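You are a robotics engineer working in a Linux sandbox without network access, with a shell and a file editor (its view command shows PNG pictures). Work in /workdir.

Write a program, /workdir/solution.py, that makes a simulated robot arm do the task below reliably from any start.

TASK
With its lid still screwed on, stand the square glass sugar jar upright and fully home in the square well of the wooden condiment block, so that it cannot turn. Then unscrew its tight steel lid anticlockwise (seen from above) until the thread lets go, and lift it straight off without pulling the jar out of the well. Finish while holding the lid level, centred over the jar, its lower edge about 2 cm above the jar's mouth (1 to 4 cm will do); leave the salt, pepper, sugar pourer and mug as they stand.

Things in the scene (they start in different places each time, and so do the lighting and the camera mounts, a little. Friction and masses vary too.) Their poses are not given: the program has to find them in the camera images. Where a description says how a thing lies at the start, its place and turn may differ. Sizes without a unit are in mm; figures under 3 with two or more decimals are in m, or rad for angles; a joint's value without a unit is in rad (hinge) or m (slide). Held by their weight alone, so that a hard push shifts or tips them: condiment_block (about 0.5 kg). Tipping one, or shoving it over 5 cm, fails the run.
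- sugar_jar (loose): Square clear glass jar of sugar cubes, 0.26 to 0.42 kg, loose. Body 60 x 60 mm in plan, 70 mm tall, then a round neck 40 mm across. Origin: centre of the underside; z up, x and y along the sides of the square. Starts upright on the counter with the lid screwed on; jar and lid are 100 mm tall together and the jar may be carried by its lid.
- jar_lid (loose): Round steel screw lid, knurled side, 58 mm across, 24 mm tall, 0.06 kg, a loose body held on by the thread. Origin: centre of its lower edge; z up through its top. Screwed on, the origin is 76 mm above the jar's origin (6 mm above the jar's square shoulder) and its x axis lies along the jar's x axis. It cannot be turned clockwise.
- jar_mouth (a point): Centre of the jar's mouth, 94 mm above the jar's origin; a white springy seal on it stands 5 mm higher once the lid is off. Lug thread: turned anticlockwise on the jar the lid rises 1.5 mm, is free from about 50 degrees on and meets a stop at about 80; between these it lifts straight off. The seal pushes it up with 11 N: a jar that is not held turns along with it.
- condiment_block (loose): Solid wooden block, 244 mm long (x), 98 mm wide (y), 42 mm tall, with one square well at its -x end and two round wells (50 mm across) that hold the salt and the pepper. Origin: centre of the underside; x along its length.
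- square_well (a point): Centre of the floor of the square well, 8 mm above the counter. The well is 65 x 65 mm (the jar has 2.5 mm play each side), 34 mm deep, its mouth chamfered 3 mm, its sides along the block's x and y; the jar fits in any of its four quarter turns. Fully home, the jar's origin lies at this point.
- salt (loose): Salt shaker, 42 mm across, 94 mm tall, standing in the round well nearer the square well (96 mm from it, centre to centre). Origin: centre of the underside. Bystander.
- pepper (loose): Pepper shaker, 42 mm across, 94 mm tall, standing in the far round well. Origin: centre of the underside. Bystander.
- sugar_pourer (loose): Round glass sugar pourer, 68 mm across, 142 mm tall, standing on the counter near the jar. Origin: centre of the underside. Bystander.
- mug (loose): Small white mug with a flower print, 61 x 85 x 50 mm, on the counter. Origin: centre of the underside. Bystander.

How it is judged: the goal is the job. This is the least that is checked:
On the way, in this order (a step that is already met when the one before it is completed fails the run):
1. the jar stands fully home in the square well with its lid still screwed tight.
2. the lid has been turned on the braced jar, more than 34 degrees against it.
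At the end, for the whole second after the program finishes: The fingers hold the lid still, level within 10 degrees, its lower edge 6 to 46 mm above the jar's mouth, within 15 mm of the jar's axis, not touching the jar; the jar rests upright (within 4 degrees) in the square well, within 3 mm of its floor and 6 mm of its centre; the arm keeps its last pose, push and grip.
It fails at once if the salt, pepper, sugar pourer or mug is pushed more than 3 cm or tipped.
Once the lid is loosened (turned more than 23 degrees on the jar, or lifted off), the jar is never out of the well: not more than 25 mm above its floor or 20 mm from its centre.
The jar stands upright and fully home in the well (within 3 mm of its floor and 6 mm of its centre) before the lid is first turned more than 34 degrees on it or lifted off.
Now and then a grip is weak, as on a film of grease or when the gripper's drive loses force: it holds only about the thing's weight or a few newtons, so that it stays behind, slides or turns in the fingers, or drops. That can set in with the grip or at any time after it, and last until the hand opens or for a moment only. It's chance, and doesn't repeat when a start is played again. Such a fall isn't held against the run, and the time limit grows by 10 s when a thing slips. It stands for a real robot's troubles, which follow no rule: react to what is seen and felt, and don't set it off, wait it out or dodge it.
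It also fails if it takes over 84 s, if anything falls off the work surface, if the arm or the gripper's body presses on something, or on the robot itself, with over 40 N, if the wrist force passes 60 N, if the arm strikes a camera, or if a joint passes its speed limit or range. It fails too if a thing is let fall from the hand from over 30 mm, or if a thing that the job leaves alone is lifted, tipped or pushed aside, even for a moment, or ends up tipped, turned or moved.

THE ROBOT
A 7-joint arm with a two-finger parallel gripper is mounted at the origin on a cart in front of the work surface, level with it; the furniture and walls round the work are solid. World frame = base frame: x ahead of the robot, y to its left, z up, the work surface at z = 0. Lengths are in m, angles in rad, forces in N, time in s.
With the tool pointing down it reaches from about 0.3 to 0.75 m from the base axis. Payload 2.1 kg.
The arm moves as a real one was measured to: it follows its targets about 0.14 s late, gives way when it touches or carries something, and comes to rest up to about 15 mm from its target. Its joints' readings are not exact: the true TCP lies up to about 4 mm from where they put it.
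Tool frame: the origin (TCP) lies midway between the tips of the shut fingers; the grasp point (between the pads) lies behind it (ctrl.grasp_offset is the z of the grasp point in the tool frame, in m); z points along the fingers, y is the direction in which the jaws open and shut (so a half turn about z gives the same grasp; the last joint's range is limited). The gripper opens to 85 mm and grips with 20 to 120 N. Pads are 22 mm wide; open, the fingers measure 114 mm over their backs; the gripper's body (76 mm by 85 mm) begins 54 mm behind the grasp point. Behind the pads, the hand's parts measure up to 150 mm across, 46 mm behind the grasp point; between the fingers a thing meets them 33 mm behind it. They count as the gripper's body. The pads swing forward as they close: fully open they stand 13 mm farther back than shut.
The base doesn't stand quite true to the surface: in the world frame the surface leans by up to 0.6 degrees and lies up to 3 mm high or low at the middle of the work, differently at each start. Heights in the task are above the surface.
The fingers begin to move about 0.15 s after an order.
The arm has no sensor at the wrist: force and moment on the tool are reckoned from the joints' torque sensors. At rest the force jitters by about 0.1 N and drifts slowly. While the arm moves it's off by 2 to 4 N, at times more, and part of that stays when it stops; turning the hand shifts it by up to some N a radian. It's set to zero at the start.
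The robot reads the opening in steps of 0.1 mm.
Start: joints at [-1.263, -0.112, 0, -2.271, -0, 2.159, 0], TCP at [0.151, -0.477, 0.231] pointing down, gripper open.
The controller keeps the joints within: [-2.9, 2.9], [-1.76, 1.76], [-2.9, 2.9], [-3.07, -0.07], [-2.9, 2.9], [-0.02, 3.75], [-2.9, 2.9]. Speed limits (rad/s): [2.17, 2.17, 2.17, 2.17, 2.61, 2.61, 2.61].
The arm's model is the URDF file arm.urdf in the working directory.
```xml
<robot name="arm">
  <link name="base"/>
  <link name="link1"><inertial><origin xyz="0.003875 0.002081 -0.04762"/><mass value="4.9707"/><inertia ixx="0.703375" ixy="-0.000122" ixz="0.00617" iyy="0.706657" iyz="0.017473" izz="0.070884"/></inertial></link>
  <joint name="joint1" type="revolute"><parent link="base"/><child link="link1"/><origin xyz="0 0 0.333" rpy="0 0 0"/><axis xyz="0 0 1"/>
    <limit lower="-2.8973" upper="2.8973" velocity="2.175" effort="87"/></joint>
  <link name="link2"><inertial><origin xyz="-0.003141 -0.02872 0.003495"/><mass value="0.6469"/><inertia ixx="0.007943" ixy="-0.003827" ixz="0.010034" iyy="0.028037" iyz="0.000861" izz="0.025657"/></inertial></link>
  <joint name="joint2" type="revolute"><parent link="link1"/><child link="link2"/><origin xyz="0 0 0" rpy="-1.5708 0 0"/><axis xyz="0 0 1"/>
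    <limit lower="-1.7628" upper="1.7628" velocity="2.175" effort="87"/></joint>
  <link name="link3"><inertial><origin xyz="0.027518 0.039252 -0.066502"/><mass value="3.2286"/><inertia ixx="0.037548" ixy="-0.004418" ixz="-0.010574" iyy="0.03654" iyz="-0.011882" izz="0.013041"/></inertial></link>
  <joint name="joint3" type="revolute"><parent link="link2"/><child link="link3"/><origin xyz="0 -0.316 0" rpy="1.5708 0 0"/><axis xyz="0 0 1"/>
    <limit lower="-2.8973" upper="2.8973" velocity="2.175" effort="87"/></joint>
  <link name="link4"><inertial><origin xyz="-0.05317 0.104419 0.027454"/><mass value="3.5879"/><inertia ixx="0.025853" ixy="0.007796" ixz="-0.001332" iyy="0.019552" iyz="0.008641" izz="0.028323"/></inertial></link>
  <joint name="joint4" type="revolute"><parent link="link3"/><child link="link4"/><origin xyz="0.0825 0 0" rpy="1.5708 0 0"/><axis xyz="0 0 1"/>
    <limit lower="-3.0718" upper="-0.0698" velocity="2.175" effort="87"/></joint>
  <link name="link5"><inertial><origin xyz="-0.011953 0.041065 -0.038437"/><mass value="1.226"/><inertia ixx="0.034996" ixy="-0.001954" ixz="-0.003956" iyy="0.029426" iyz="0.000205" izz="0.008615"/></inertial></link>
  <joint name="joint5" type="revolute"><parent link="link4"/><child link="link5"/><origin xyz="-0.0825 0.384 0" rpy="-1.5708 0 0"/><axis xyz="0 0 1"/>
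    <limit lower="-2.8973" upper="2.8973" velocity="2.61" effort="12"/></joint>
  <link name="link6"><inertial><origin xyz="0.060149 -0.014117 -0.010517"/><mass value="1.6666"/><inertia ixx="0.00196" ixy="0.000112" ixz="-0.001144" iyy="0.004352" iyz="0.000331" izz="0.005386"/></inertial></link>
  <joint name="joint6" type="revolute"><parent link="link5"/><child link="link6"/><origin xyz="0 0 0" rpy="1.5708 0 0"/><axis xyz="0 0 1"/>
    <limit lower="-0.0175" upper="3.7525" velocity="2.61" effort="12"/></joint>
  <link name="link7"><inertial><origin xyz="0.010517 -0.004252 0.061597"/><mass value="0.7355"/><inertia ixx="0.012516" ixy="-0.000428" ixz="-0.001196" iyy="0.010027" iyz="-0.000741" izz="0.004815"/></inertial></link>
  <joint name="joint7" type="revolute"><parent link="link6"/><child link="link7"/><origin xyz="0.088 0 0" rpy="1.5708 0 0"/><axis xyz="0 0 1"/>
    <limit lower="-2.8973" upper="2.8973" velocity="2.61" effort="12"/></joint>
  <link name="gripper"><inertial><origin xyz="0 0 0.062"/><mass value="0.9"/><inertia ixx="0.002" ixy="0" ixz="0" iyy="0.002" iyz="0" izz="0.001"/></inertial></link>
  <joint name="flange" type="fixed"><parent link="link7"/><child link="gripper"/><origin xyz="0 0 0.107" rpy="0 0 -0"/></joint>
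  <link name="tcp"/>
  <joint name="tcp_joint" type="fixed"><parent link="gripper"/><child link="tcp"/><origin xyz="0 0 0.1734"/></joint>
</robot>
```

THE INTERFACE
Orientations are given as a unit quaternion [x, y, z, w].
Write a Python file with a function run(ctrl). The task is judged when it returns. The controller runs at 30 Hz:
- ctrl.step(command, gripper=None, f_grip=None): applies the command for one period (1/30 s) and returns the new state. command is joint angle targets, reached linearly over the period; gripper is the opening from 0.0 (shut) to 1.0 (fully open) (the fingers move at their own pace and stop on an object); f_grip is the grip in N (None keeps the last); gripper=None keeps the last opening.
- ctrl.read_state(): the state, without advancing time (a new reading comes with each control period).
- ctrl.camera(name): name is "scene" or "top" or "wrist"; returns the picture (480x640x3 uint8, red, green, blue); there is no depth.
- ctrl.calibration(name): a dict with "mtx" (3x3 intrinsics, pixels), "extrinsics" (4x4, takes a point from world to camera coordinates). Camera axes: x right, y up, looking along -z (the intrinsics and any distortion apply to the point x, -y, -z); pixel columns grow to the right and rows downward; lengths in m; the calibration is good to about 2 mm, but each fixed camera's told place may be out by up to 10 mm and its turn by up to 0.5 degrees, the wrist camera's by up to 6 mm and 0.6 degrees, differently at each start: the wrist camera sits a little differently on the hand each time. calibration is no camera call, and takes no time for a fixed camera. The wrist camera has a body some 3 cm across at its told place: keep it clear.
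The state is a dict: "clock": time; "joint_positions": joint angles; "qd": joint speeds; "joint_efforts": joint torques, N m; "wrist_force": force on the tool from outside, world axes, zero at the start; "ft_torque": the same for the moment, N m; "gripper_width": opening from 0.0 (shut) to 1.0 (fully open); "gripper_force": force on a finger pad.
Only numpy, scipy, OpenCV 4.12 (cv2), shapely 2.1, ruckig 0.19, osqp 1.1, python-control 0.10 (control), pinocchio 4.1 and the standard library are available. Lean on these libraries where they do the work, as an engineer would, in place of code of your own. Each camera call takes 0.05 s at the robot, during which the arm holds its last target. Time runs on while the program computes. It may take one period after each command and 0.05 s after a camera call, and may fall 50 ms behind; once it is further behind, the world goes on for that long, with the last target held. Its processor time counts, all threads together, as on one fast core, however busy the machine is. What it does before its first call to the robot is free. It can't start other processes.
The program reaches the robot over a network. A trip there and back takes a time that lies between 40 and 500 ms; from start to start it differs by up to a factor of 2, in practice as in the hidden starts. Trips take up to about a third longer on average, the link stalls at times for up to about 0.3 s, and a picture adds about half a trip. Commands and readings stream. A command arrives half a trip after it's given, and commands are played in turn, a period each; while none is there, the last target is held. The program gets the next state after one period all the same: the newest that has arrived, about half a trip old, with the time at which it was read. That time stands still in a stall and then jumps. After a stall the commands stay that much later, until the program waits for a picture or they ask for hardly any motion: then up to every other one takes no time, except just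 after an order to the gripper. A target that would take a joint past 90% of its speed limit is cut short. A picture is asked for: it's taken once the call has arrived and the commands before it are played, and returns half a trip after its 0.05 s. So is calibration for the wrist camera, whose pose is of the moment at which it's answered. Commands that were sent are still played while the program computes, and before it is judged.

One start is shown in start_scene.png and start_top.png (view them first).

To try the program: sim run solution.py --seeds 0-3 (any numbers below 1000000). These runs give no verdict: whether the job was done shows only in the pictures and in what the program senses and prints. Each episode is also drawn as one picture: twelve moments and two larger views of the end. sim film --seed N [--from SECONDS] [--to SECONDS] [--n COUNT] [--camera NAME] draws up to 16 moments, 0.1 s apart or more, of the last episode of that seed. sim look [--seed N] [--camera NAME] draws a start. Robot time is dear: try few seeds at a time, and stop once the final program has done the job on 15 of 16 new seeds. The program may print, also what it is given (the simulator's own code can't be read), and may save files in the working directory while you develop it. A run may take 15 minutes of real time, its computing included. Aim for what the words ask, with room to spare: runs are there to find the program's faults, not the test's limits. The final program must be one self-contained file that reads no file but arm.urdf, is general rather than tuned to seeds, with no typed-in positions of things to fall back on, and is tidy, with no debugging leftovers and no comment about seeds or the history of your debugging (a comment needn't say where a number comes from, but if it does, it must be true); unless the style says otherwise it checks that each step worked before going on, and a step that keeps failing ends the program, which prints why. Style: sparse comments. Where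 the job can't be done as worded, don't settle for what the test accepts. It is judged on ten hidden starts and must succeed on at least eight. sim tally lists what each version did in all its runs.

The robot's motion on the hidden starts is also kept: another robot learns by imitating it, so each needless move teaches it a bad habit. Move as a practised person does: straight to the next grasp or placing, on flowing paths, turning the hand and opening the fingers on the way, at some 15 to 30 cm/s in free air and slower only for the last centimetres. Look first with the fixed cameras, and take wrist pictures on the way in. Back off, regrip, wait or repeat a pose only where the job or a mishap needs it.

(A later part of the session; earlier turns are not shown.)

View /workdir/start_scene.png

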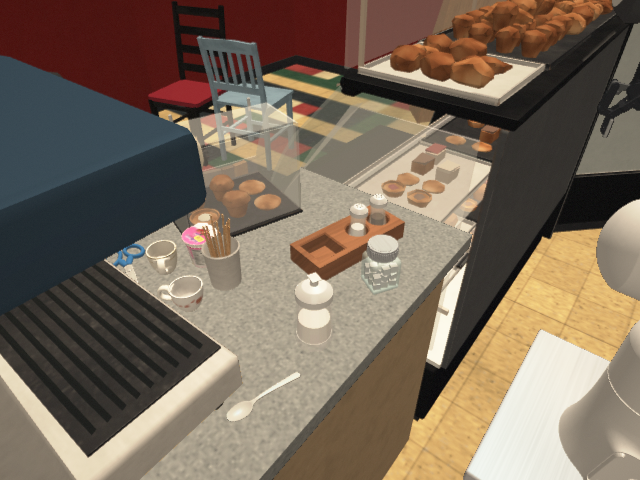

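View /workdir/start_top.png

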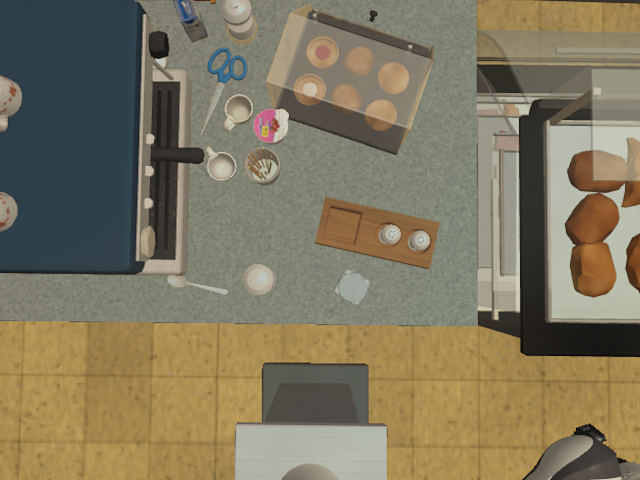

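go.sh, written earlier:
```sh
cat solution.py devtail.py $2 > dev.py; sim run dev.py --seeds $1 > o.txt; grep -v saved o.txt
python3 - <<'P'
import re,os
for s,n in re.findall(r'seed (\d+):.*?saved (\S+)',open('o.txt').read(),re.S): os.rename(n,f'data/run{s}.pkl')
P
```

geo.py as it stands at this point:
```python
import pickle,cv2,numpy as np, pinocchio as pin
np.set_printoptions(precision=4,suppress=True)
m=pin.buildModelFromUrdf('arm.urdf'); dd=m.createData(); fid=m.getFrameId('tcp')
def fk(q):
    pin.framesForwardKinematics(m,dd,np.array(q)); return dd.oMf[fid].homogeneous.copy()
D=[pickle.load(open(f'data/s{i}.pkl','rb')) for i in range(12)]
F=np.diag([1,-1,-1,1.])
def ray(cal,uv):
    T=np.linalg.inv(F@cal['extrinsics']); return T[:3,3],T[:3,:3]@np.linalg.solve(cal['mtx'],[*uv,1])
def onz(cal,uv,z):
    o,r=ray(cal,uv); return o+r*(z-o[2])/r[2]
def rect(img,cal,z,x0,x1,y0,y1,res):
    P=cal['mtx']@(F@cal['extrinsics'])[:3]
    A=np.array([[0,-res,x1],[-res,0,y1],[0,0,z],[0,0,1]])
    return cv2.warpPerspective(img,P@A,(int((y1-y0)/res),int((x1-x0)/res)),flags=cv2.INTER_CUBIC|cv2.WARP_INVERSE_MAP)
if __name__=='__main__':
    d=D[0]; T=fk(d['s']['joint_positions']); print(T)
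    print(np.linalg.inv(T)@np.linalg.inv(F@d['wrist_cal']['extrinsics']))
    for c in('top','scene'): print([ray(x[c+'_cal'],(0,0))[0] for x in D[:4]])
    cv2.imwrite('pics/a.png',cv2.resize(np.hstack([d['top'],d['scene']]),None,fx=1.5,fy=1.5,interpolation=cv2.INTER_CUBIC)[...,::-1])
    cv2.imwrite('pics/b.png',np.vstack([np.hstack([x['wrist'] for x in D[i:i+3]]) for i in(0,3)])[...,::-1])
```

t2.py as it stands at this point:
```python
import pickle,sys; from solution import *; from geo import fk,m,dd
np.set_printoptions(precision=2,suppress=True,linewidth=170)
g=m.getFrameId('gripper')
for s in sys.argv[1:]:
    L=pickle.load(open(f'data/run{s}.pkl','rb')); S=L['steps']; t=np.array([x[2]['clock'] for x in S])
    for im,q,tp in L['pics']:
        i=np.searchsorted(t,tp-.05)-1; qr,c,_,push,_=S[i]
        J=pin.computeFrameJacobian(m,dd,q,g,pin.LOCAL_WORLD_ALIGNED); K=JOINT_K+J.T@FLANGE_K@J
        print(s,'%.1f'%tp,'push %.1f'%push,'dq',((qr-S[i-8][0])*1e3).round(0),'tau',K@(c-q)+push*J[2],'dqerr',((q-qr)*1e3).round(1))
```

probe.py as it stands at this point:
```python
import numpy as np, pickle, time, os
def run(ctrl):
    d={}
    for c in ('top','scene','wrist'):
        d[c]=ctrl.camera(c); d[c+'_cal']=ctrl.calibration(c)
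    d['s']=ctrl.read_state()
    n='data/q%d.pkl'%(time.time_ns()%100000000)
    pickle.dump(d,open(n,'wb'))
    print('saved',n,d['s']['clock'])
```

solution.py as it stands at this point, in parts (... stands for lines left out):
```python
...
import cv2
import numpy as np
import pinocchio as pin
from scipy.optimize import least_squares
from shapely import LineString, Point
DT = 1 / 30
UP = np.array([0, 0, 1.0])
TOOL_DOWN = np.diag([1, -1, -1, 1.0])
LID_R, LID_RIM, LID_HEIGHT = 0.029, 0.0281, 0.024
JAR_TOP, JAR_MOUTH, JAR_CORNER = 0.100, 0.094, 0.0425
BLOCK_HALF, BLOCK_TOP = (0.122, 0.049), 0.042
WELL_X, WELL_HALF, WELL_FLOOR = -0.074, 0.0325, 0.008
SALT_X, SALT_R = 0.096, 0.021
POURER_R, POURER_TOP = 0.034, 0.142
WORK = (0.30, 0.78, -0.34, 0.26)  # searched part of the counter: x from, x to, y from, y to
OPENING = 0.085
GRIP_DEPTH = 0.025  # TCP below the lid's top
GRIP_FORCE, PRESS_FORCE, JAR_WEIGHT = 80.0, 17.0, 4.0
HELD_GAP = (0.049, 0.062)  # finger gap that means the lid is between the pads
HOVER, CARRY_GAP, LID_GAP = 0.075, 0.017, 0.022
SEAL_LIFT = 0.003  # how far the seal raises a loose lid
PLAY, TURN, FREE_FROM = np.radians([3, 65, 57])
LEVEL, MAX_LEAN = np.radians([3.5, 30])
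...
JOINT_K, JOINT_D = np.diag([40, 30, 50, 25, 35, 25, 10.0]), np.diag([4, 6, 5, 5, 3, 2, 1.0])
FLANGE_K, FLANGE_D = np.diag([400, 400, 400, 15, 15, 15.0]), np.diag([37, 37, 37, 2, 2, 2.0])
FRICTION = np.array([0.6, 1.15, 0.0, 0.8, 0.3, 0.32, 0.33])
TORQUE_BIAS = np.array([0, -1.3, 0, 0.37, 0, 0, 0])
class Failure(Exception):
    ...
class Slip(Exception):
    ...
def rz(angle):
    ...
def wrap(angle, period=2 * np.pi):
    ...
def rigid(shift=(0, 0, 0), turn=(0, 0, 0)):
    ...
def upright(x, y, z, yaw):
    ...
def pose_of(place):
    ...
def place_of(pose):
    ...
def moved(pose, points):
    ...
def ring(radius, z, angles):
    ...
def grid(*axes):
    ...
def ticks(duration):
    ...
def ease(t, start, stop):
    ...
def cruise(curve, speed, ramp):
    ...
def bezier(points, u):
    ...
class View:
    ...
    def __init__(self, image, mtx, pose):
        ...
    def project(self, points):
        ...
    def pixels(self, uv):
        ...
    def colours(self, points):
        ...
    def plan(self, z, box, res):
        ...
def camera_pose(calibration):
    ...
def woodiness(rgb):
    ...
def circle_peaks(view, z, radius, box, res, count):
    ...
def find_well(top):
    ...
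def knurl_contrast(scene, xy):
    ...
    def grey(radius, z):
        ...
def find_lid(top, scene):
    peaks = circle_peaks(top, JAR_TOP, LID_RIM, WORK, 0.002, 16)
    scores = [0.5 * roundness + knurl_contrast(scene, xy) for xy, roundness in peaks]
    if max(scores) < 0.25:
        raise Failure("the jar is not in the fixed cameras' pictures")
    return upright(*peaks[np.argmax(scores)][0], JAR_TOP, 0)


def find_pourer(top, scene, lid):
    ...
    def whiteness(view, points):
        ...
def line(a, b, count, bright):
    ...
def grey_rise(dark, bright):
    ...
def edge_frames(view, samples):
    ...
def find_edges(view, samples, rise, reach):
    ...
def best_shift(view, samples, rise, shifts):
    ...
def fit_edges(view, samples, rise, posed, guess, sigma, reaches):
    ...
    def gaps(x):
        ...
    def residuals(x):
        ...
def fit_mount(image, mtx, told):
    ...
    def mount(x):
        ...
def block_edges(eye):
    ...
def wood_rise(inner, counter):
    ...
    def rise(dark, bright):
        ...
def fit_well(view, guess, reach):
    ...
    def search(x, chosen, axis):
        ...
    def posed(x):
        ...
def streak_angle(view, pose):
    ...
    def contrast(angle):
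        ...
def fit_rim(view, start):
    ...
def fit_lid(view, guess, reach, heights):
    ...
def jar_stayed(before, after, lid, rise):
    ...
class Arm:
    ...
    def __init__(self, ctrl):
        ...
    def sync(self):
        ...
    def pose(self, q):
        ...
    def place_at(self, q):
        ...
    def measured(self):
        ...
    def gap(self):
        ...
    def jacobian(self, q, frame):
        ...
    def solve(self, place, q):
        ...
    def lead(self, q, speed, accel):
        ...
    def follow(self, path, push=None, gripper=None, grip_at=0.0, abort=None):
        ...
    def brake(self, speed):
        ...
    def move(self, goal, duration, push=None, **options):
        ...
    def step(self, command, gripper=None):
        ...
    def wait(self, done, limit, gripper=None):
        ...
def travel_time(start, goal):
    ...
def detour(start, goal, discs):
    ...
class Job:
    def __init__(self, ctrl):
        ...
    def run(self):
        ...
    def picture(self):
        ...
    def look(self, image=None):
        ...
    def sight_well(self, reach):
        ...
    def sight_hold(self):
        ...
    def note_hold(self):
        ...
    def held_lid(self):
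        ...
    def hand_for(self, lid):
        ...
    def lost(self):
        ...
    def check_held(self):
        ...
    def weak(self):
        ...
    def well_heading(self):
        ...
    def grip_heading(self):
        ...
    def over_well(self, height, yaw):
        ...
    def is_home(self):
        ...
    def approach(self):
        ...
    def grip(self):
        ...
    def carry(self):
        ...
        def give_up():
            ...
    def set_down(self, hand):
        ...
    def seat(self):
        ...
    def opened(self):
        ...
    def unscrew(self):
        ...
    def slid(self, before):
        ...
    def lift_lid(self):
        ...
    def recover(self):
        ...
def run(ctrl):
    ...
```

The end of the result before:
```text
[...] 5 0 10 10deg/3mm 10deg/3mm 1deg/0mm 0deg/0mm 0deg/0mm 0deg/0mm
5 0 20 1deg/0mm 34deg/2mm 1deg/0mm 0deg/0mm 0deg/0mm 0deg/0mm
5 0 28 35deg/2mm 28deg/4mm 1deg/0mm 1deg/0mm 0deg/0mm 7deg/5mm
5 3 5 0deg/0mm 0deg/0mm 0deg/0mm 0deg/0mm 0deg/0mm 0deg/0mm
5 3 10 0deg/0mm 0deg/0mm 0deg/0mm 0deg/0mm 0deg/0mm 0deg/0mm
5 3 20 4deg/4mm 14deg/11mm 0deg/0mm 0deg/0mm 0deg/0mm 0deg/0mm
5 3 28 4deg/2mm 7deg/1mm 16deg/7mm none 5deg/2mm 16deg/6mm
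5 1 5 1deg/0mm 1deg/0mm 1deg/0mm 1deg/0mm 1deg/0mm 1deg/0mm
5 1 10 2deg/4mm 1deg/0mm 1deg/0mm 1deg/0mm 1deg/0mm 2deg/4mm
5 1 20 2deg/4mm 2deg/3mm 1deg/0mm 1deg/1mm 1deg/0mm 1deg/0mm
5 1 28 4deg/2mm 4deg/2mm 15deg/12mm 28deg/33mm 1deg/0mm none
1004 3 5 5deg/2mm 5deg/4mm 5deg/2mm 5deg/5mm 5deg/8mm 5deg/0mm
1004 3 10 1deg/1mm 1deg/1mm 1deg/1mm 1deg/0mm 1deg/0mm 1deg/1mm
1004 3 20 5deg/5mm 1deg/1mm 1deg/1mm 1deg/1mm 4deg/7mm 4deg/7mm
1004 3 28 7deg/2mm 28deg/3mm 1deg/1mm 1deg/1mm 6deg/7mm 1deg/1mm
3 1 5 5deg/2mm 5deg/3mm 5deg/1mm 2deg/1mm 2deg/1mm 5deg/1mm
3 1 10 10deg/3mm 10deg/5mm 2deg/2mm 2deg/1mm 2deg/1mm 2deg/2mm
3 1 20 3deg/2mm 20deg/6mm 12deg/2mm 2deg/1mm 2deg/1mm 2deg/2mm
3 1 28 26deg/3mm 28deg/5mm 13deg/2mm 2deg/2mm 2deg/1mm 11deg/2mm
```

```bash
cd /workdir; bash go.sh 6-11 | grep -v '^    grip  \|drawn\|printed' | sed 's/   0.    0. \]/]/g; s/  */ /g'
```

```text
seed 6: ran (16.4 s, 0.24 s of it while the program computed)
 peaks (forces smoothed over 0.04 s; joint_speed as a share of its limit): {'wrist_N': 18.65, 'joint_speed': 0.51}
 approach t=4.5 lid [ 483.7 -119.8 103. 18.2 0. 0. ] well [613.1 -58.2 1. -93.5] held None F [-1.6 -0.3 0.7] open None
 seat t=10.7 lid [612.1 -58.3 108.9 -3.3] well [612.6 -58.6 1.6 -93.5] held [ 0.1 0.1 22.4 68.1 -0.2 -0. ] F [-0.1 0.9 13. ] open -2.8
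 unscrew t=13.0 lid [612. -58. 108.3 64.7] well [612.6 -58.6 1.6 -93.6] held [ 0.3 0.1 22.3 68. -0.1 -0.1] F [-2. -1.7 17.6] open 65.2
 lift_lid t=14.9 lid [612. -58.1 148.5 64.6] well [612.6 -58.6 1.6 -93.6] held [ 0.2 0.1 22.4 68. -0.1 -0.1] F [-4.1 -0.2 -0.4] open 65.2
 done: the jar is home and its lid is held above the mouth
 err [-0.8 0.4 -0. ] [ 0.6 -0.4 2.4] [-0.1 0.4 0.3] [-0.6 0.3 -0.7] [-0.2 0.2 -0.5] [-0. 0.2 -1.2]
 fits M1.00 L1.00 c11 W0.62 11 L0.83 c13 W0.41 11 L0.86 c13 W0.41 11 L0.83 c12 same0.95/high-0.03
seed 7: ran (20.5 s, 0.33 s of it while the program computed)
 peaks (forces smoothed over 0.04 s; joint_speed as a share of its limit): {'wrist_N': 17.69, 'joint_speed': 0.5}
 approach t=4.8 lid [445. 92.2 102.4 4.2] well [569.2 -62.5 2.4 -97.5] held None F [0.5 1.3 1. ] open None
 gripping again: the grip weakened as the jar was lifted
 recover t=8.8 lid [448.1 92.7 102.1 -1.1] well [569.2 -62.5 2.4 -97.5] held [-1.7 0. 22.6 59. -0.2 0.1] F [ 0.4 -0.6 1. ] open None
 seat t=15.0 lid [569.4 -61.2 109.5 -7.6] well [570. -60.6 1.3 -97.7] held [-1.1 -0.1 22.2 53.7 -0.2 0.2] F [ 0.2 -2.1 9.9] open -2.9
 unscrew t=17.2 lid [568.6 -61.8 108.1 60.4] well [570. -60.6 1.3 -97.7] held [-1.2 -0. 22.3 53.7 0. -0. ] F [ 0. 0.5 14.4] open 65.1
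 lift_lid t=19.1 lid [569.4 -61.5 148.7 60.5] well [570. -60.6 1.3 -97.7] held [-1.2 -0. 22.2 53.8 0. -0. ] F [-1.9 0.2 -1.3] open 65.2
 done: the jar is home and its lid is held above the mouth
 err [-0.6 -0.1 0.1] [ 1.4 -1.1 2.4] [-0.2 -1.5 4.7] [ 0.8 -1. 2.9] [-0.6 1.8 0.5] [-0.7 -0.6 0.2] [-0.7 -0.8 -1.5] [ 0. -0.3 -0.5]
 fits M1.00 L0.99 c9 W0.21 01 L0.96 c10 W0.00 00 L0.84 c10 W0.45 11 L0.84 c11 W0.42 11 L0.82 c11 same0.94/high-0.09
seed 8: ran (17.4 s, 0.21 s of it while the program computed)
 peaks (forces smoothed over 0.04 s; joint_speed as a share of its limit): {'wrist_N': 18.67, 'joint_speed': 0.51}
 approach t=5.1 lid [426.6 70.5 100.1 -1.2] well [576.5 -20.5 -2.5 -81.5] held None F [2.7 1.4 0. ] open None
 seat t=11.8 lid [576.3 -18.7 107.9 8.6] well [577. -19.7 -0.5 -81.6] held [-1.1 0. 21.7 33.7 -0.1 0.2] F [2.8 0.8 7.2] open -2.8
 unscrew t=14.1 lid [575.6 -18.9 106.2 76.3] well [577. -19.7 -0.5 -81.6] held [-1. 0.1 21.8 33.6 -0.1 -0.1] F [ 6.4 5.9 15.8] open 65.0
 lift_lid t=15.9 lid [576.4 -18.8 147. 76.5] well [577. -19.7 -0.5 -81.6] held [-1. 0.1 21.6 33.8 -0.1 -0.1] F [ 6. 3.9 -2.2] open 65.2
 done: the jar is home and its lid is held above the mouth
 err [-0.7 0.1 0.1] [ 1.6 -1. 3.3] [-0.2 2.2 0.6] [-0.8 1. 0.4] [-0.7 -0.4 -1.8] [ 0.1 -0.2 -0.4]
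 fits M1.00 L1.00 c10 W0.37 11 L0.94 c11 W0.51 11 L0.92 c11 W0.35 11 L0.91 c10 same0.94/high-0.49
seed 9: ran (16.18 s, 0.23 s of it while the program computed)
 peaks (forces smoothed over 0.04 s; joint_speed as a share of its limit): {'wrist_N': 17.96, 'joint_speed': 0.51}
 approach t=4.5 lid [444. -67.9 100.4 23. ] well [578. 4.6 -3.7 -81.9] held None F [-0.4 3.2 -2.2] open None
 seat t=10.6 lid [576.2 3.8 107. 8. ] well [576.9 3. -1.2 -82. ] held [ 1.7 -0. 22.1 57.1 -0.3 0.1] F [-0.6 0.5 8.2] open -3.0
 unscrew t=12.9 lid [575.8 4.8 105.2 76.4] well [576.9 3. -1.2 -81.9] held [ 1.9 0.1 21.9 57.2 -0.1 -0.1] F [-0.8 0.9 15.8] open 65.3
 lift_lid t=14.7 lid [576.3 4.8 146.3 76.4] well [576.9 3. -1.2 -81.9] held [ 1.9 0.1 21.8 57.2 -0.1 -0.2] F [-0.4 0.6 -3. ] open 65.3
 done: the jar is home and its lid is held above the mouth
 err [-0.9 0.2 0.1] [1.2 2.7 2.5] [0.2 0. 1.6] [-0.8 0.8 0.2] [-0.5 0.8 -1.6] [ 0.2 0.9 -0.4]
 fits M1.00 L1.00 c11 W0.64 11 L0.86 c11 W0.43 11 L0.83 c11 W0.41 11 L0.85 c10 same0.97/high-0.10
seed 10: ran (18.7 s, 0.22 s of it while the program computed)
 peaks (forces smoothed over 0.04 s; joint_speed as a share of its limit): {'wrist_N': 17.8, 'joint_speed': 0.51}
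 approach t=5.5 lid [462.5 113.4 101.5 35.4] well [ 605.2 -99.6 1.5 -100.4 0. 0. ] held None F [-1.5 -0.3 -0.4] open None
 seat t=12.7 lid [608.7 -98.9 108.9 80. ] well [ 609.1 -98.4 0.2 -100. 0. 0. ] held [ 1.6 -0.1 24.1 90.4 0.1 0. ] F [ 0.6 -4.8 11.1] open -3.1
 unscrew t=15.2 lid [608. -98.2 106.9 148.1] well [ 609.1 -98.4 0.2 -100. 0. 0. ] held [ 1.7 0.1 23.7 90.5 -0.1 -0.2] F [ 1.5 -0.5 15. ] open 65.1
 lift_lid t=17.2 lid [608.8 -98.2 147.3 148. ] well [ 609.1 -98.4 0.2 -100. 0. 0. ] held [ 1.8 0.1 23.5 90.3 -0.1 -0.1] F [ 0.6 -1.7 0.4] open 64.9
 done: the jar is home and its lid is held above the mouth
 err [-0.5 -0.1 -0. ] [0.5 2.2 2. ] [-1. 1.8 -0.2] [-0.4 -0.5 0.7] [-0.7 0.5 -1.5] [ 0.1 0.7 -0.8]
 fits M1.00 L0.99 c8 W0.02 00 L0.78 c8 W0.50 11 L0.81 c9 W0.31 10 L0.83 c9 same0.95/high-0.26
seed 11: ran (16.37 s, 0.33 s of it while the program computed)
 peaks (forces smoothed over 0.04 s; joint_speed as a share of its limit): {'wrist_N': 19.21, 'joint_speed': 0.51}
 approach t=4.9 lid [514.1 47.6 96.9 8.1] well [ 549.4 -85.2 -3.5 -103.4 0. 0. ] held None F [ 1.6 -0.5 1.4] open None
 seat t=11.0 lid [549.5 -83.3 106.1 -13.4] well [ 549.9 -84.7 -2.9 -103.4 0. 0. ] held [-1.4 0.2 23.4 72.6 -0.3 0.1] F [ 0.8 -1.7 10.8] open -2.9
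 unscrew t=13.1 lid [549.2 -84.2 103.9 54.7] well [ 549.9 -84.7 -2.9 -103.4 0. 0. ] held [-0.6 0.2 22.9 72.7 0. -0. ] F [ 2.4 0.8 14.7] open 65.0
 lift_lid t=14.9 lid [549.4 -83.6 144.8 54.7] well [ 549.9 -84.7 -2.9 -103.4 0. 0. ] held [-0.6 0.2 22.8 72.6 0. -0. ] F [ 1.6 -0.4 1.8] open 65.1
 done: the jar is home and its lid is held above the mouth
 err [-1.7 -0.8 0.9] [ 1.2 -0.7 2.5] [-0.4 1.7 1.9] [-0.4 1.5 0.9] [-1.1 -0.8 -1.6] [-0. -0.3 -0.3]
 fits M1.00 L1.00 c9 W0.52 11 L0.83 c11 W0.35 11 L0.93 c12 W0.39 11 L0.95 c11 same0.91/high-0.05
6 run
```

```bash
cd /workdir; sed -i 's/scores = \[0.5 \* roundness + /scores = [0.5 * min(roundness, 0.5) + /' solution.py
sed -i "s/('top','scene','wrist')/('top','scene')/" probe.py; sim run probe.py --seeds 12-27 > o.txt; cat > t4.py <<'E'
import re,os,pickle; from solution import *; from geo import fk
for s,n in re.findall(r'seed (\d+):.*?saved (\S+)',open('o.txt').read(),re.S):
    if os.path.exists(n): os.rename(n,f'data/s{s}.pkl')
ims=[]
for i in range(28):
    d=pickle.load(open(f'data/s{i}.pkl','rb'))
    top,sc=[View(d[c],d[c+'_cal']['mtx'],camera_pose(d[c+'_cal'])) for c in('top','scene')]
    w=find_well(top);l=find_lid(top,sc);p=find_pourer(top,sc,l)
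    pk=circle_peaks(top, JAR_TOP, LID_RIM, WORK, 0.002, 16); S=np.array([.5*min(r,.5)+knurl_contrast(sc,xy) for xy,r in pk])
    sh=[w[:2]+x*rz(w[3])[:2,0] for x in (.096,.156)]
    pts,cl=detour(l[:2],w[:2],[(p,POURER_R+JAR_CORNER+.005)]+[(x,SALT_R+JAR_CORNER) for x in sh])
    print(i,w[:4].round(2),l[:2].round(2),'rank',S.argmax(),np.sort(S)[::-1][:2].round(2),'pourer-jar %.3f -well %.3f clear %.3f bow %.2f'%(np.linalg.norm(p-l[:2]),np.linalg.norm(p-w[:2]),cl,np.linalg.norm(pts[1]-(pts[0]+pts[2])/2)))
    im=d['top'].copy()
    for P,c in (([*w[:2],.04],(0,255,0)),(l[:3],(255,0,0)),([*p,.11],(0,0,255))): cv2.circle(im,tuple(top.project(np.array(P)).round().astype(int)),3,c,-1)
    ims.append(im[140:340,200:480])
cv2.imwrite('pics/a.png',np.vstack([np.hstack(ims[i:i+7]) for i in range(0,28,7)])[...,::-1])
for s in range(6,12):
    L=pickle.load(open(f'data/run{s}.pkl','rb')); P=np.array([fk(x[2]['joint_positions'])[:3,3] for x in L['steps']]); t=np.array([x[2]['clock'] for x in L['steps']])
    d=np.hypot(np.maximum(.32-P[:,0],0),np.maximum(P[:,1]+.36,0)); dp=np.linalg.norm(P[:,:2]-L['pourer'],axis=1); a=t<L['pics'][0][2]
    print(s,'case %.3f'%d.min(),'lowest over pourer',P[a&(dp<.11),2].min(initial=9).round(3),'vmax',np.max(np.linalg.norm(P[8:]-P[:-8],axis=1)/np.maximum(t[8:]-t[:-8],.1)).round(2))
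E
python3 t4.py
```

View /workdir/pics/a.png

```bash
cd /workdir; sed -n '1,45p;/^# The arm$/,$p' solution.py; awk 'length>120' solution.py; python3 -m pyflakes solution.py
```

```text
0 [ 0.6  -0.03  0.   -1.82] [ 0.47 -0.08] rank 3 [0.61 0.28] pourer-jar 0.136 -well 0.174 clear 0.028 bow 0.03
1 [ 0.58 -0.06  0.   -1.34] [0.45 0.13] rank 2 [0.74 0.22] pourer-jar 0.181 -well 0.123 clear 0.025 bow 0.03
2 [ 0.61 -0.05  0.   -1.78] [ 0.47 -0.07] rank 4 [0.5  0.16] pourer-jar 0.176 -well 0.198 clear 0.027 bow 0.00
3 [ 0.58 -0.03  0.   -1.53] [0.47 0.07] rank 2 [0.82 0.26] pourer-jar 0.135 -well 0.157 clear 0.033 bow 0.00
4 [ 0.64 -0.07  0.   -1.79] [0.45 0.12] rank 3 [0.72 0.18] pourer-jar 0.202 -well 0.163 clear 0.032 bow 0.00
5 [ 0.58 -0.03  0.   -1.69] [ 0.45 -0.09] rank 5 [0.95 0.15] pourer-jar 0.215 -well 0.199 clear 0.028 bow 0.02
6 [ 0.61 -0.06  0.   -1.63] [ 0.48 -0.13] rank 3 [0.73 0.2 ] pourer-jar 0.239 -well 0.244 clear 0.028 bow 0.02
7 [ 0.57 -0.06  0.   -1.7 ] [0.45 0.09] rank 6 [0.79 0.3 ] pourer-jar 0.150 -well 0.119 clear 0.027 bow 0.04
8 [ 0.58 -0.03  0.   -1.43] [0.43 0.06] rank 2 [0.75 0.27] pourer-jar 0.155 -well 0.161 clear 0.033 bow 0.00
9 [ 0.59  0.    0.   -1.43] [ 0.45 -0.07] rank 4 [0.79 0.23] pourer-jar 0.166 -well 0.150 clear 0.027 bow 0.00
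10 [ 0.61 -0.1   0.   -1.75] [0.46 0.12] rank 2 [0.62 0.25] pourer-jar 0.160 -well 0.152 clear 0.027 bow 0.04
11 [ 0.54 -0.09  0.   -1.8 ] [0.5  0.05] rank 2 [0.51 0.28] pourer-jar 0.133 -well 0.111 clear 0.027 bow 0.02
12 [ 0.59 -0.06  0.   -1.74] [ 0.45 -0.05] rank 5 [0.87 0.24] pourer-jar 0.151 -well 0.221 clear 0.032 bow 0.00
13 [ 0.63 -0.01  0.   -1.69] [ 0.49 -0.13] rank 2 [0.72 0.18] pourer-jar 0.200 -well 0.192 clear 0.026 bow 0.06
14 [ 0.6  -0.01  0.   -1.39] [0.52 0.15] rank 2 [0.57 0.23] pourer-jar 0.209 -well 0.138 clear 0.033 bow 0.00
15 [ 0.6  -0.06  0.   -1.8 ] [0.51 0.08] rank 2 [0.77 0.25] pourer-jar 0.161 -well 0.162 clear 0.033 bow 0.00
16 [ 0.63 -0.07  0.   -1.65] [ 0.48 -0.16] rank 2 [0.56 0.16] pourer-jar 0.236 -well 0.380 clear 0.026 bow 0.03
17 [ 0.57 -0.08  0.   -1.64] [0.45 0.14] rank 2 [0.67 0.21] pourer-jar 0.201 -well 0.138 clear 0.033 bow 0.00
18 [ 0.58  0.    0.   -1.78] [0.5  0.17] rank 2 [0.69 0.25] pourer-jar 0.229 -well 0.142 clear 0.033 bow 0.00
19 [ 0.62 -0.06  0.   -1.79] [0.5  0.12] rank 2 [0.68 0.27] pourer-jar 0.244 -well 0.179 clear 0.033 bow 0.00
20 [ 0.59 -0.09  0.   -1.56] [ 0.43 -0.16] rank 1 [0.69 0.17] pourer-jar 0.192 -well 0.225 clear 0.026 bow 0.00
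21 [ 0.62  0.02  0.   -1.78] [ 0.45 -0.1 ] rank 4 [0.7  0.15] pourer-jar 0.170 -well 0.164 clear 0.023 bow 0.05
22 [ 0.56 -0.06  0.   -1.5 ] [0.41 0.1 ] rank 2 [0.66 0.34] pourer-jar 0.233 -well 0.135 clear 0.033 bow 0.00
23 [ 0.6  -0.09  0.   -1.77] [ 0.45 -0.08] rank 3 [0.39 0.2 ] pourer-jar 0.197 -well 0.272 clear 0.032 bow 0.00
24 [ 0.59 -0.05  0.   -1.57] [ 0.48 -0.11] rank 5 [0.8 0.2] pourer-jar 0.165 -well 0.181 clear 0.025 bow 0.01
25 [ 0.54 -0.1   0.   -1.63] [0.44 0.11] rank 2 [0.61 0.29] pourer-jar 0.166 -well 0.126 clear 0.029 bow 0.05
26 [ 0.54 -0.03  0.   -1.47] [0.47 0.1 ] rank 3 [0.63 0.31] pourer-jar 0.206 -well 0.145 clear 0.032 bow 0.00
27 [ 0.62 -0.04  0.   -1.66] [ 0.47 -0.16] rank 2 [0.91 0.28] pourer-jar 0.256 -well 0.184 clear 0.025 bow 0.05
6 case 0.119 lowest over pourer 9.0 vmax 0.3
7 case 0.135 lowest over pourer 9.0 vmax 0.3
8 case 0.135 lowest over pourer 0.227 vmax 0.3
9 case 0.127 lowest over pourer 9.0 vmax 0.3
10 case 0.133 lowest over pourer 9.0 vmax 0.3
11 case 0.127 lowest over pourer 0.191 vmax 0.3
```

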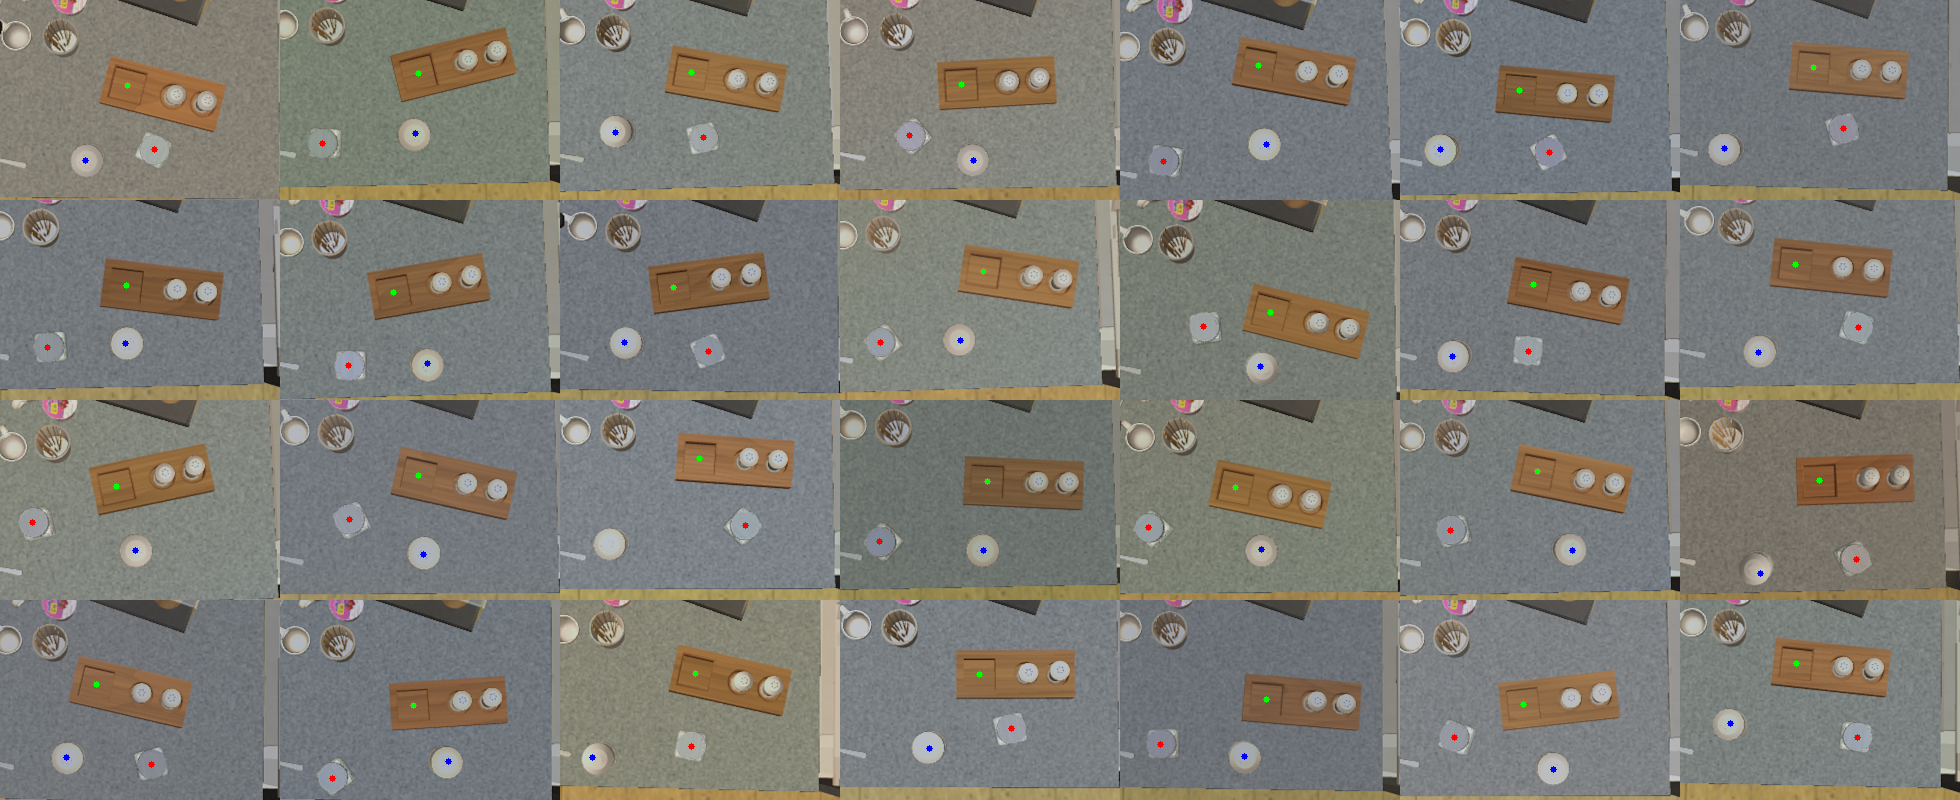

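```text
"""Stand the sugar jar in the block's square well, unscrew its lid and hold it above the mouth.

A place is (x, y, z, yaw, lean about x, lean about y) in the world frame. The hand's place is its TCP,
the lid's the centre of its top, the well's the spot of counter under it.
"""
import cv2
import numpy as np
import pinocchio as pin
from scipy.optimize import least_squares
from shapely import LineString, Point

DT = 1 / 30
UP = np.array([0, 0, 1.0])
TOOL_DOWN = np.diag([1, -1, -1, 1.0])

LID_R, LID_RIM, LID_HEIGHT = 0.029, 0.0281, 0.024
JAR_TOP, JAR_MOUTH, JAR_CORNER = 0.100, 0.094, 0.0425
BLOCK_HALF, BLOCK_TOP = (0.122, 0.049), 0.042
WELL_X, WELL_HALF, WELL_FLOOR = -0.074, 0.0325, 0.008
SALT_X, SALT_R = 0.096, 0.021
POURER_R, POURER_TOP = 0.034, 0.142
WORK = (0.30, 0.78, -0.34, 0.26)  # searched part of the counter: x from, x to, y from, y to

OPENING = 0.085
GRIP_DEPTH = 0.025  # TCP below the lid's top
GRIP_FORCE, PRESS_FORCE, JAR_WEIGHT = 80.0, 17.0, 4.0
HELD_GAP = (0.049, 0.062)  # finger gap that means the lid is between the pads
HOVER, CARRY_GAP, LID_GAP = 0.075, 0.017, 0.022
SEAL_LIFT = 0.003  # how far the seal raises a loose lid
PLAY, TURN, FREE_FROM = np.radians([3, 65, 57])
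LEVEL, MAX_LEAN = np.radians([3.5, 30])

# The arm behaves as a spring and damper in joint space plus one at the flange, with dry friction.
JOINT_K, JOINT_D = np.diag([40, 30, 50, 25, 35, 25, 10.0]), np.diag([4, 6, 5, 5, 3, 2, 1.0])
FLANGE_K, FLANGE_D = np.diag([400, 400, 400, 15, 15, 15.0]), np.diag([37, 37, 37, 2, 2, 2.0])
FRICTION = np.array([0.6, 1.15, 0.0, 0.8, 0.3, 0.32, 0.33])
TORQUE_BIAS = np.array([0, -1.3, 0, 0.37, 0, 0, 0])


class Failure(Exception):
    """The job cannot go on."""


class Slip(Exception):
    """The lid has to be gripped afresh."""
# The arm

class Arm:
    """Follows paths of places, offsetting the arm's lag, friction and load."""

    def __init__(self, ctrl):
        self.ctrl = ctrl
        self.model = pin.buildModelFromUrdf("arm.urdf")
        self.data = self.model.createData()
        self.tcp, self.flange = self.model.getFrameId("tcp"), self.model.getFrameId("gripper")
        self.sliding, self.push = np.zeros(7), 0.0
        self.sync()
        self.command = self.q

    def sync(self):
        """Go on from where the arm has come to rest."""
        self.state = self.ctrl.read_state()
        self.q = np.array(self.state["joint_positions"])
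        self.place = self.place_at(self.q)

    def pose(self, q):
        pin.framesForwardKinematics(self.model, self.data, q)
        return self.data.oMf[self.tcp].homogeneous

    def place_at(self, q):
        return place_of(self.pose(q) @ TOOL_DOWN)

    def measured(self):
        return self.place_at(np.array(self.state["joint_positions"]))

    def gap(self):
        return self.state["gripper_width"] * OPENING

    def jacobian(self, q, frame):
        return pin.computeFrameJacobian(self.model, self.data, q, frame, pin.LOCAL_WORLD_ALIGNED)

    def solve(self, place, q):
        """Joint angles near q for a place; joint 3 is left as it is."""
        turn = (pose_of(place) @ TOOL_DOWN)[:3, :3]
        for _ in range(3):
            pose = self.pose(q)
            error = np.r_[place[:3] - pose[:3, 3], pin.log3(turn @ pose[:3, :3].T), 0]
            q = q + np.linalg.solve(np.vstack([self.jacobian(q, self.tcp), np.eye(7)[2]]), error)
        return q

    def lead(self, q, speed, accel):
        """How far the target must lie from q for the arm to pass through q and push down as asked."""
        self.sliding = np.clip(0.9 * self.sliding + speed * DT / 0.0005, -1, 1)
        jac = self.jacobian(q, self.flange)
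        torque = (pin.rnea(self.model, self.data, q, speed, accel)
                  - pin.computeGeneralizedGravity(self.model, self.data, q)
                  + (JOINT_D + jac.T @ FLANGE_D @ jac) @ speed
                  + FRICTION * self.sliding + TORQUE_BIAS - self.push * jac[2])
        return np.linalg.solve(JOINT_K + jac.T @ FLANGE_K @ jac, torque)

    def follow(self, path, push=None, gripper=None, grip_at=0.0, abort=None):
        """Play one place per period, with a downward push per period; False if abort() ended it early."""
        joints = [self.solve(path[0], self.q)]
        for place in path[1:]:
            joints.append(self.solve(place, joints[-1]))
        t = np.arange(len(path))[:, None] * DT
        joints = joints + (self.q - joints[0]) * (1 - ease(t, 0, min(0.6, t[-1, 0])))
        speeds = np.gradient(joints, DT, axis=0)
        accels = np.gradient(speeds, DT, axis=0)
        speeds[-1] = accels[-1] = 0
        pushes = np.full(len(path), self.push) if push is None else np.ravel(push)
        for i in range(1, len(path)):
            self.q, self.place, self.push = joints[i], path[i], pushes[i]
            self.step(self.q + self.lead(self.q, speeds[i], accels[i]), gripper if i * DT >= grip_at else None)
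            if abort and abort():
                self.brake(speeds[i])
                return False
        return True

    def brake(self, speed):
        for share in np.linspace(0.9, 0, 7):
            self.q = self.q + share * speed * DT
            self.step(self.q + self.lead(self.q, share * speed, np.zeros(7)))
        self.place = self.place_at(self.q)

    def move(self, goal, duration, push=None, **options):
        u = ease(ticks(duration), 0, duration)
        pushes = None if push is None else self.push + u * (push - self.push)
        return self.follow(self.place + u * (goal - self.place), pushes, **options)

    def step(self, command, gripper=None):
        self.command = command
        self.state = self.ctrl.step(command, gripper, GRIP_FORCE)

    def wait(self, done, limit, gripper=None):
        """Hold still until done() has been true for three fresh readings."""
        streak = 0
        for _ in range(round(limit / DT)):
            before = self.state["clock"]
            self.step(self.command, gripper)
            streak = streak + (self.state["clock"] > before) if done() else 0
            if streak == 3:
                return True
        return False


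def travel_time(start, goal):
    return max(0.45 + np.linalg.norm((goal - start)[:3]) / 0.16, 0.35 + abs(goal[3] - start[3]) / 1.2)


def detour(start, goal, discs):
    """Control points of the flattest curve that clears the discs, and its clearance."""
    across = (goal - start)[::-1] * (1, -1) / (np.linalg.norm(goal - start) + 1e-9)
    options = []
    for bow in np.linspace(-0.12, 0.12, 25):
        points = [start, (start + goal) / 2 + bow * across, goal]
        curve = LineString(bezier(points, np.linspace(0, 1, 20)[:, None]))
        clearance = min(curve.distance(Point(centre)) - radius for centre, radius in discs)
        options.append((min(clearance, 0.025) - 0.02 * abs(bow), points, clearance))
    return max(options, key=lambda option: option[0])[1:]


# The job

class Job:
    def __init__(self, ctrl):
        self.ctrl, self.arm = ctrl, Arm(ctrl)
        wrist = ctrl.calibration("wrist")
        self.mtx, self.mount = wrist["mtx"], np.linalg.inv(self.arm.pose(self.arm.q)) @ camera_pose(wrist)
        top, scene = (View(ctrl.camera(name), ctrl.calibration(name)["mtx"], camera_pose(ctrl.calibration(name)))
                      for name in ("top", "scene"))
        self.well, self.lid = find_well(top), find_lid(top, scene)
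        self.pourer = find_pourer(top, scene, self.lid)
        self.view = None  # the latest wrist picture
        self.hold = None  # the lid's pose in the hand
        self.home = None  # the tight lid's place, once the jar is in the well
        self.free = False

    def run(self):
        self.approach()
        for retries_left in range(4, -1, -1):
            try:
                self.grip()
                if self.home is None:
                    self.carry()
                    self.seat()
                if not self.free:
                    self.unscrew()
                self.lift_lid()
                return
            except Slip as slip:
                if not retries_left:
                    raise Failure(f"the grip keeps failing: {slip}")
                print(f"gripping again: {slip}")
                self.recover()

    def picture(self):
        image = self.ctrl.camera("wrist")
        self.arm.sync()
        return image

    def look(self, image=None):
        image = self.picture() if image is None else image
        self.view = View(image, self.mtx, self.arm.pose(self.arm.q) @ self.mount)

    def sight_well(self, reach):
        well, sides_seen, ends_seen = fit_well(self.view, self.well, reach)
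        if sides_seen and ends_seen:
            self.well = well
        return sides_seen and ends_seen

    def sight_hold(self):
        """Update the hold from the picture; False if the lid is not made out in it."""
        self.check_held()
        guess = self.held_lid()
        lid = fit_lid(self.view, guess, 0.008, guess[2] + np.array([0, -0.008, -0.016, 0.007]))
        if lid is not None:
            lid[3] = guess[3] + wrap(lid[3] - guess[3], np.pi)
        self.lid = guess if lid is None else lid
        self.note_hold()
        return lid is not None

    def note_hold(self):
        self.hold = np.linalg.inv(pose_of(self.arm.place)) @ pose_of(self.lid)

    def held_lid(self):
        return place_of(pose_of(self.arm.place) @ self.hold)

    def hand_for(self, lid):
        return place_of(pose_of(lid) @ np.linalg.inv(self.hold))

    def lost(self):
        """Whether the fingers have closed on nothing; until then the lid's place follows the hand."""
        if self.arm.gap() < HELD_GAP[0]:
            return True
        self.lid[:2] = (pose_of(self.arm.measured()) @ self.hold)[:2, 3]
        return False

    def check_held(self):
        if self.lost():
            raise Slip("the lid left the fingers")

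    def weak(self):
        return self.arm.state["gripper_force"] < 0.6 * GRIP_FORCE

    def well_heading(self):
        """The hand's yaw from which the wrist camera looks at the well across a corner of the block."""
        return wrap(self.well[3] + np.pi / 2, np.pi) - np.radians(45)

    def grip_heading(self):
        """A yaw near the one wanted at the well that keeps the open hand away from the pourer."""
        yaws = np.radians(np.arange(-65, 31, 5))  # the wrist camera stays on the robot's side
        reach = 0.055 * np.c_[-np.sin(yaws), np.cos(yaws)]
        room = np.array([LineString([self.lid[:2] - r, self.lid[:2] + r]).distance(Point(self.pourer))
                         for r in reach]) - POURER_R - 0.02
        return yaws[np.argmax(np.minimum(room, 0.035) - 0.01 * np.abs(yaws - self.well_heading()))]

    def over_well(self, height, yaw):
        """The lid's place with the jar's underside at a height, square to the well nearest to a yaw."""
        return upright(*self.well[:2], self.well[2] + height + JAR_TOP, yaw + wrap(self.well[3] - yaw, np.pi / 2))

    def is_home(self):
        offset = self.lid - self.over_well(WELL_FLOOR, self.lid[3])
        return np.hypot(*offset[:2]) < 0.006 and offset[2] < 0.005 and not offset[4:].any()

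    def approach(self):
        """Swing in close to the base, clear of the furniture beside the counter, and sight lid and well."""
        start, goal = self.arm.place, upright(*self.lid[:2], JAR_TOP + HOVER, self.grip_heading())
        bearing = np.arctan2(start[1], start[0]) + 0.55
        inner = upright(*0.28 * rz(bearing)[:2, 0], start[2] + 0.02, start[3])
        points = [start, inner, goal + upright(-0.05, 0, 0.07, 0), goal]
        self.arm.follow(cruise(bezier(points, np.linspace(0, 1, 400)[:, None]), 0.3, 0.8), gripper=1.0)
        image = self.picture()
        self.mount = fit_mount(image, self.mtx, self.mount)
        self.look(image)
        lid = fit_lid(self.view, self.lid, 0.03, [JAR_TOP])
        if lid is None:
            raise Failure("the wrist camera does not see the lid where the fixed cameras did")
        shift = lid[:3] - self.lid[:3]  # the errors of top camera and counter height, common to all things
        self.lid = lid
        self.well[:3] += shift
        self.pourer += shift[:2]
        self.sight_well(0.01)

    def grip(self):
        arm, axes = self.arm, pose_of(self.lid)[:3, :3]
        start = arm.place
        goal = np.r_[self.lid[:3] - GRIP_DEPTH * axes[:, 2], start[3], self.lid[4:]]
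        offset = np.r_[(start - goal)[:3] @ axes, (start - goal)[3:]]
        duration = 0.5 + np.linalg.norm(offset * (2, 2, 1, 0, 0.2, 0.2)) / 0.15
        t = ticks(duration)
        left = offset * (1 - ease(t, 0, duration * np.array([0.6, 0.6, 1, 1, 0.6, 0.6])))
        arm.follow(goal + np.c_[left[:, :3] @ axes.T, left[:, 3:]], gripper=0.0, grip_at=duration - 0.15)
        arm.wait(lambda: not self.weak() or arm.gap() < HELD_GAP[0], 1.5)
        arm.sync()
        if self.weak() or not HELD_GAP[0] < arm.gap() < HELD_GAP[1]:
            raise Slip(f"the fingers closed to {1000 * arm.gap():.0f} mm with {arm.state['gripper_force']:.0f} N")
        self.note_hold()
        self.hold[1, 3] = 0  # closing centres the lid between the pads

    def carry(self):
        arm = self.arm
        yaw = self.well_heading() + place_of(self.hold)[3]
        start, goal = arm.place, self.hand_for(self.over_well(BLOCK_TOP + CARRY_GAP, yaw))
        shakers = [self.well[:2] + x * rz(self.well[3])[:2, 0] for x in (SALT_X, SALT_X + 0.06)]
        discs = [(self.pourer, POURER_R + JAR_CORNER + 0.005)] + [(xy, SALT_R + JAR_CORNER) for xy in shakers]
        points, clearance = detour(start[:2], goal[:2], discs)
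        peak = goal[2] if clearance > 0.005 else goal[2] + POURER_TOP - BLOCK_TOP
        rise = 0.5 + abs(peak - start[2]) / 0.15
        leave = rise - 0.4
        arrive = leave + travel_time(start, goal)
        end = arrive + (peak - goal[2]) / 0.1
        t = ticks(end)
        u = ease(t, leave, arrive)
        z = start[2] + (peak - start[2]) * ease(t, 0, rise) + (goal[2] - peak) * ease(t, arrive - 0.4, end)
        path = np.c_[bezier(points, u), z, start[3:] + u * (goal - start)[3:]]

        def give_up():
            return self.lost() or self.weak() and np.hypot(*(arm.place - start)[:2]) < 0.004

        if not arm.follow(path, -JAR_WEIGHT * ease(t, 0, 0.3), abort=give_up):
            self.check_held()
            self.set_down(start)
            raise Slip("the grip weakened as the jar was lifted")

    def set_down(self, hand):
        self.arm.move(hand, travel_time(self.arm.place, hand), push=0.0, abort=self.lost)
        self.lid = self.held_lid()

    def seat(self):
        arm = self.arm
        for _ in range(3):
            self.look()
            self.sight_hold()
            if not (self.sight_well(0.013) or self.sight_well(0.04)):
                raise Failure("the wrist camera does not see the block under the jar")
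            home = self.over_well(WELL_FLOOR, self.lid[3])
            start, goal = arm.place, self.hand_for(home)
            align = 0.35 + np.linalg.norm((goal - start) * (1, 1, 0, 0.04, 0.1, 0.1)) / 0.04
            down = align + 0.9
            t = ticks(down + 0.3)
            progress = np.tile(ease(t, 0, align), 6)
            progress[:, 2:3] = ease(t, align - 0.35, down)
            push = arm.push + (PRESS_FORCE - arm.push) * ease(t, down - 0.15, down + 0.3)
            if arm.follow(start + progress * (goal - start), push, abort=self.lost):
                arm.wait(lambda: arm.measured()[2] < goal[2] + 0.003 and arm.state["wrist_force"][2] > 5, 1.2)
                arm.sync()
            self.check_held()
            self.lid = upright(*self.held_lid()[:4])
            if not self.is_home():
                self.look()
                self.sight_hold()
            if self.is_home():
                self.home = np.r_[self.lid[:2], home[2:]]
                return
            print("the jar did not go home")
            arm.move(self.hand_for(self.over_well(BLOCK_TOP + CARRY_GAP, home[3])), 0.9, push=-JAR_WEIGHT)
        raise Failure("the jar does not go home in the well")

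    def opened(self):
        """How far the lid is turned on the jar, allowing for the jar's play in the well."""
        return wrap(self.lid[3] - self.home[3] - PLAY - np.pi / 4, np.pi) + np.pi / 4

    def unscrew(self):
        """Pressing down eases the lugs and keeps the block from turning."""
        arm = self.arm
        for _ in range(3):
            if self.weak():
                raise Slip("the grip is too weak to turn the lid")
            lid, turn, before = self.held_lid(), TURN - self.opened(), self.hold
            if arm.push < PRESS_FORCE / 2:
                arm.move(arm.place, 0.4, push=PRESS_FORCE)
            duration = 0.6 + abs(turn) / 1.1
            angles = turn * ease(ticks(duration), 0, duration)[:, 0]
            arm.follow(np.array([self.hand_for(lid + upright(0, 0, 0, angle)) for angle in angles]), abort=self.weak)
            self.look()
            if not self.sight_hold():
                raise Slip("the lid cannot be made out in the fingers")
            block, sides_seen, _ = fit_well(self.view, self.well, 0.03)
            if sides_seen:  # the block's end may be hidden here, so only its yaw is taken
                self.home[3] += block[3] - self.well[3]
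                self.well[3] = block[3]
            self.free = self.opened() > FREE_FROM
            if self.slid(before):
                raise Slip("the fingers slid on the lid")
            if self.free:
                return
        raise Failure("the lid does not turn on the jar")

    def slid(self, before):
        change = place_of(np.linalg.inv(before) @ self.hold)
        return self.weak() or np.linalg.norm(change[:3]) > 0.006 or np.abs(change[3:]).max() > np.radians(7)

    def lift_lid(self):
        arm, before, view, lid = self.arm, self.hold, self.view, self.held_lid()
        rest = upright(*self.home[:3] + SEAL_LIFT * UP, lid[3])
        raised = rest + upright(0, 0, JAR_MOUTH + LID_GAP + LID_HEIGHT - JAR_TOP - SEAL_LIFT, 0)
        start, goal = arm.place, self.hand_for(raised)
        t = ticks(1.2)
        progress = ease(t, np.array([0.6, 0.6, 0.2, 0.6, 0.6, 0.6]), 1.2)
        arm.follow(start + progress * (goal - start), arm.push + (-0.6 - arm.push) * ease(t, 0, 0.4), abort=self.lost)
        self.check_held()
        self.look()
        self.sight_hold()
        rise = (arm.place - start)[:3]
        stayed = rise[2] < 0.015 or jar_stayed(view, self.view, lid, rise)
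        if stayed and not self.slid(before) and abs(self.lid[2] - raised[2]) < 0.01:
            return
        self.set_down(self.hand_for(rest))
        if not stayed:
            raise Failure("the jar came up with the lid")
        raise Slip("the grip weakened as the lid was lifted")

    def recover(self):
        """Let go, find the lid again and see how far the job has come."""
        arm, dropped = self.arm, self.arm.gap() < HELD_GAP[0]
        floor = self.well[2] + JAR_TOP
        if self.home is None:
            yaw, heights = self.grip_heading(), floor + np.array([0, WELL_FLOOR, 0.025, BLOCK_TOP])
        else:
            yaw = arm.place[3] if self.free else self.well_heading()
            heights = self.home[2] + np.array([0, 0.008, 0.016])
        lowest = self.lid[2] - GRIP_DEPTH
        if dropped and self.home is None:
            x, y, _ = moved(np.linalg.inv(pose_of(self.well)), self.lid[:3]) + (WELL_X, 0, 0)
            over_block = abs(x) < BLOCK_HALF[0] + JAR_CORNER and abs(y) < BLOCK_HALF[1] + JAR_CORNER
            lowest = floor + 0.03 + BLOCK_TOP * over_block
        goal = upright(*self.lid[:2], max(arm.place[2], lowest), yaw)
        start, push = arm.place, arm.push
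        arrive = 0.4 + travel_time(start, goal) if np.abs(goal - start).max() > 0.01 else 0.7
        t = ticks(arrive)
        progress = ease(t, np.array([0.4, 0.4, 0.15, 0.4, 0.4, 0.4]), np.array([1, 1, 0.7, 1, 1, 1]) * arrive)
        arm.follow(start + progress * (goal - start), push * (1 - ease(t, 0, 0.2)), gripper=1.0, grip_at=0.1)
        self.look()
        lid = fit_lid(self.view, np.r_[self.lid[:2], heights[0]], 0.06 if dropped else 0.015, heights)
        if lid is None:
            raise Failure("after the slip the lid is not to be seen face up; it or the jar may have fallen over")
        self.lid = lid
        if self.home is None:
            self.sight_well(0.04)  # a falling jar can shift the block
            if self.is_home():
                self.home = np.r_[lid[:2], self.over_well(WELL_FLOOR, lid[3])[2:]]


def run(ctrl):
    try:
        Job(ctrl).run()
        print("done: the jar is home and its lid is held above the mouth")
    except Failure as failure:
        print(f"stopped: {failure}")
```

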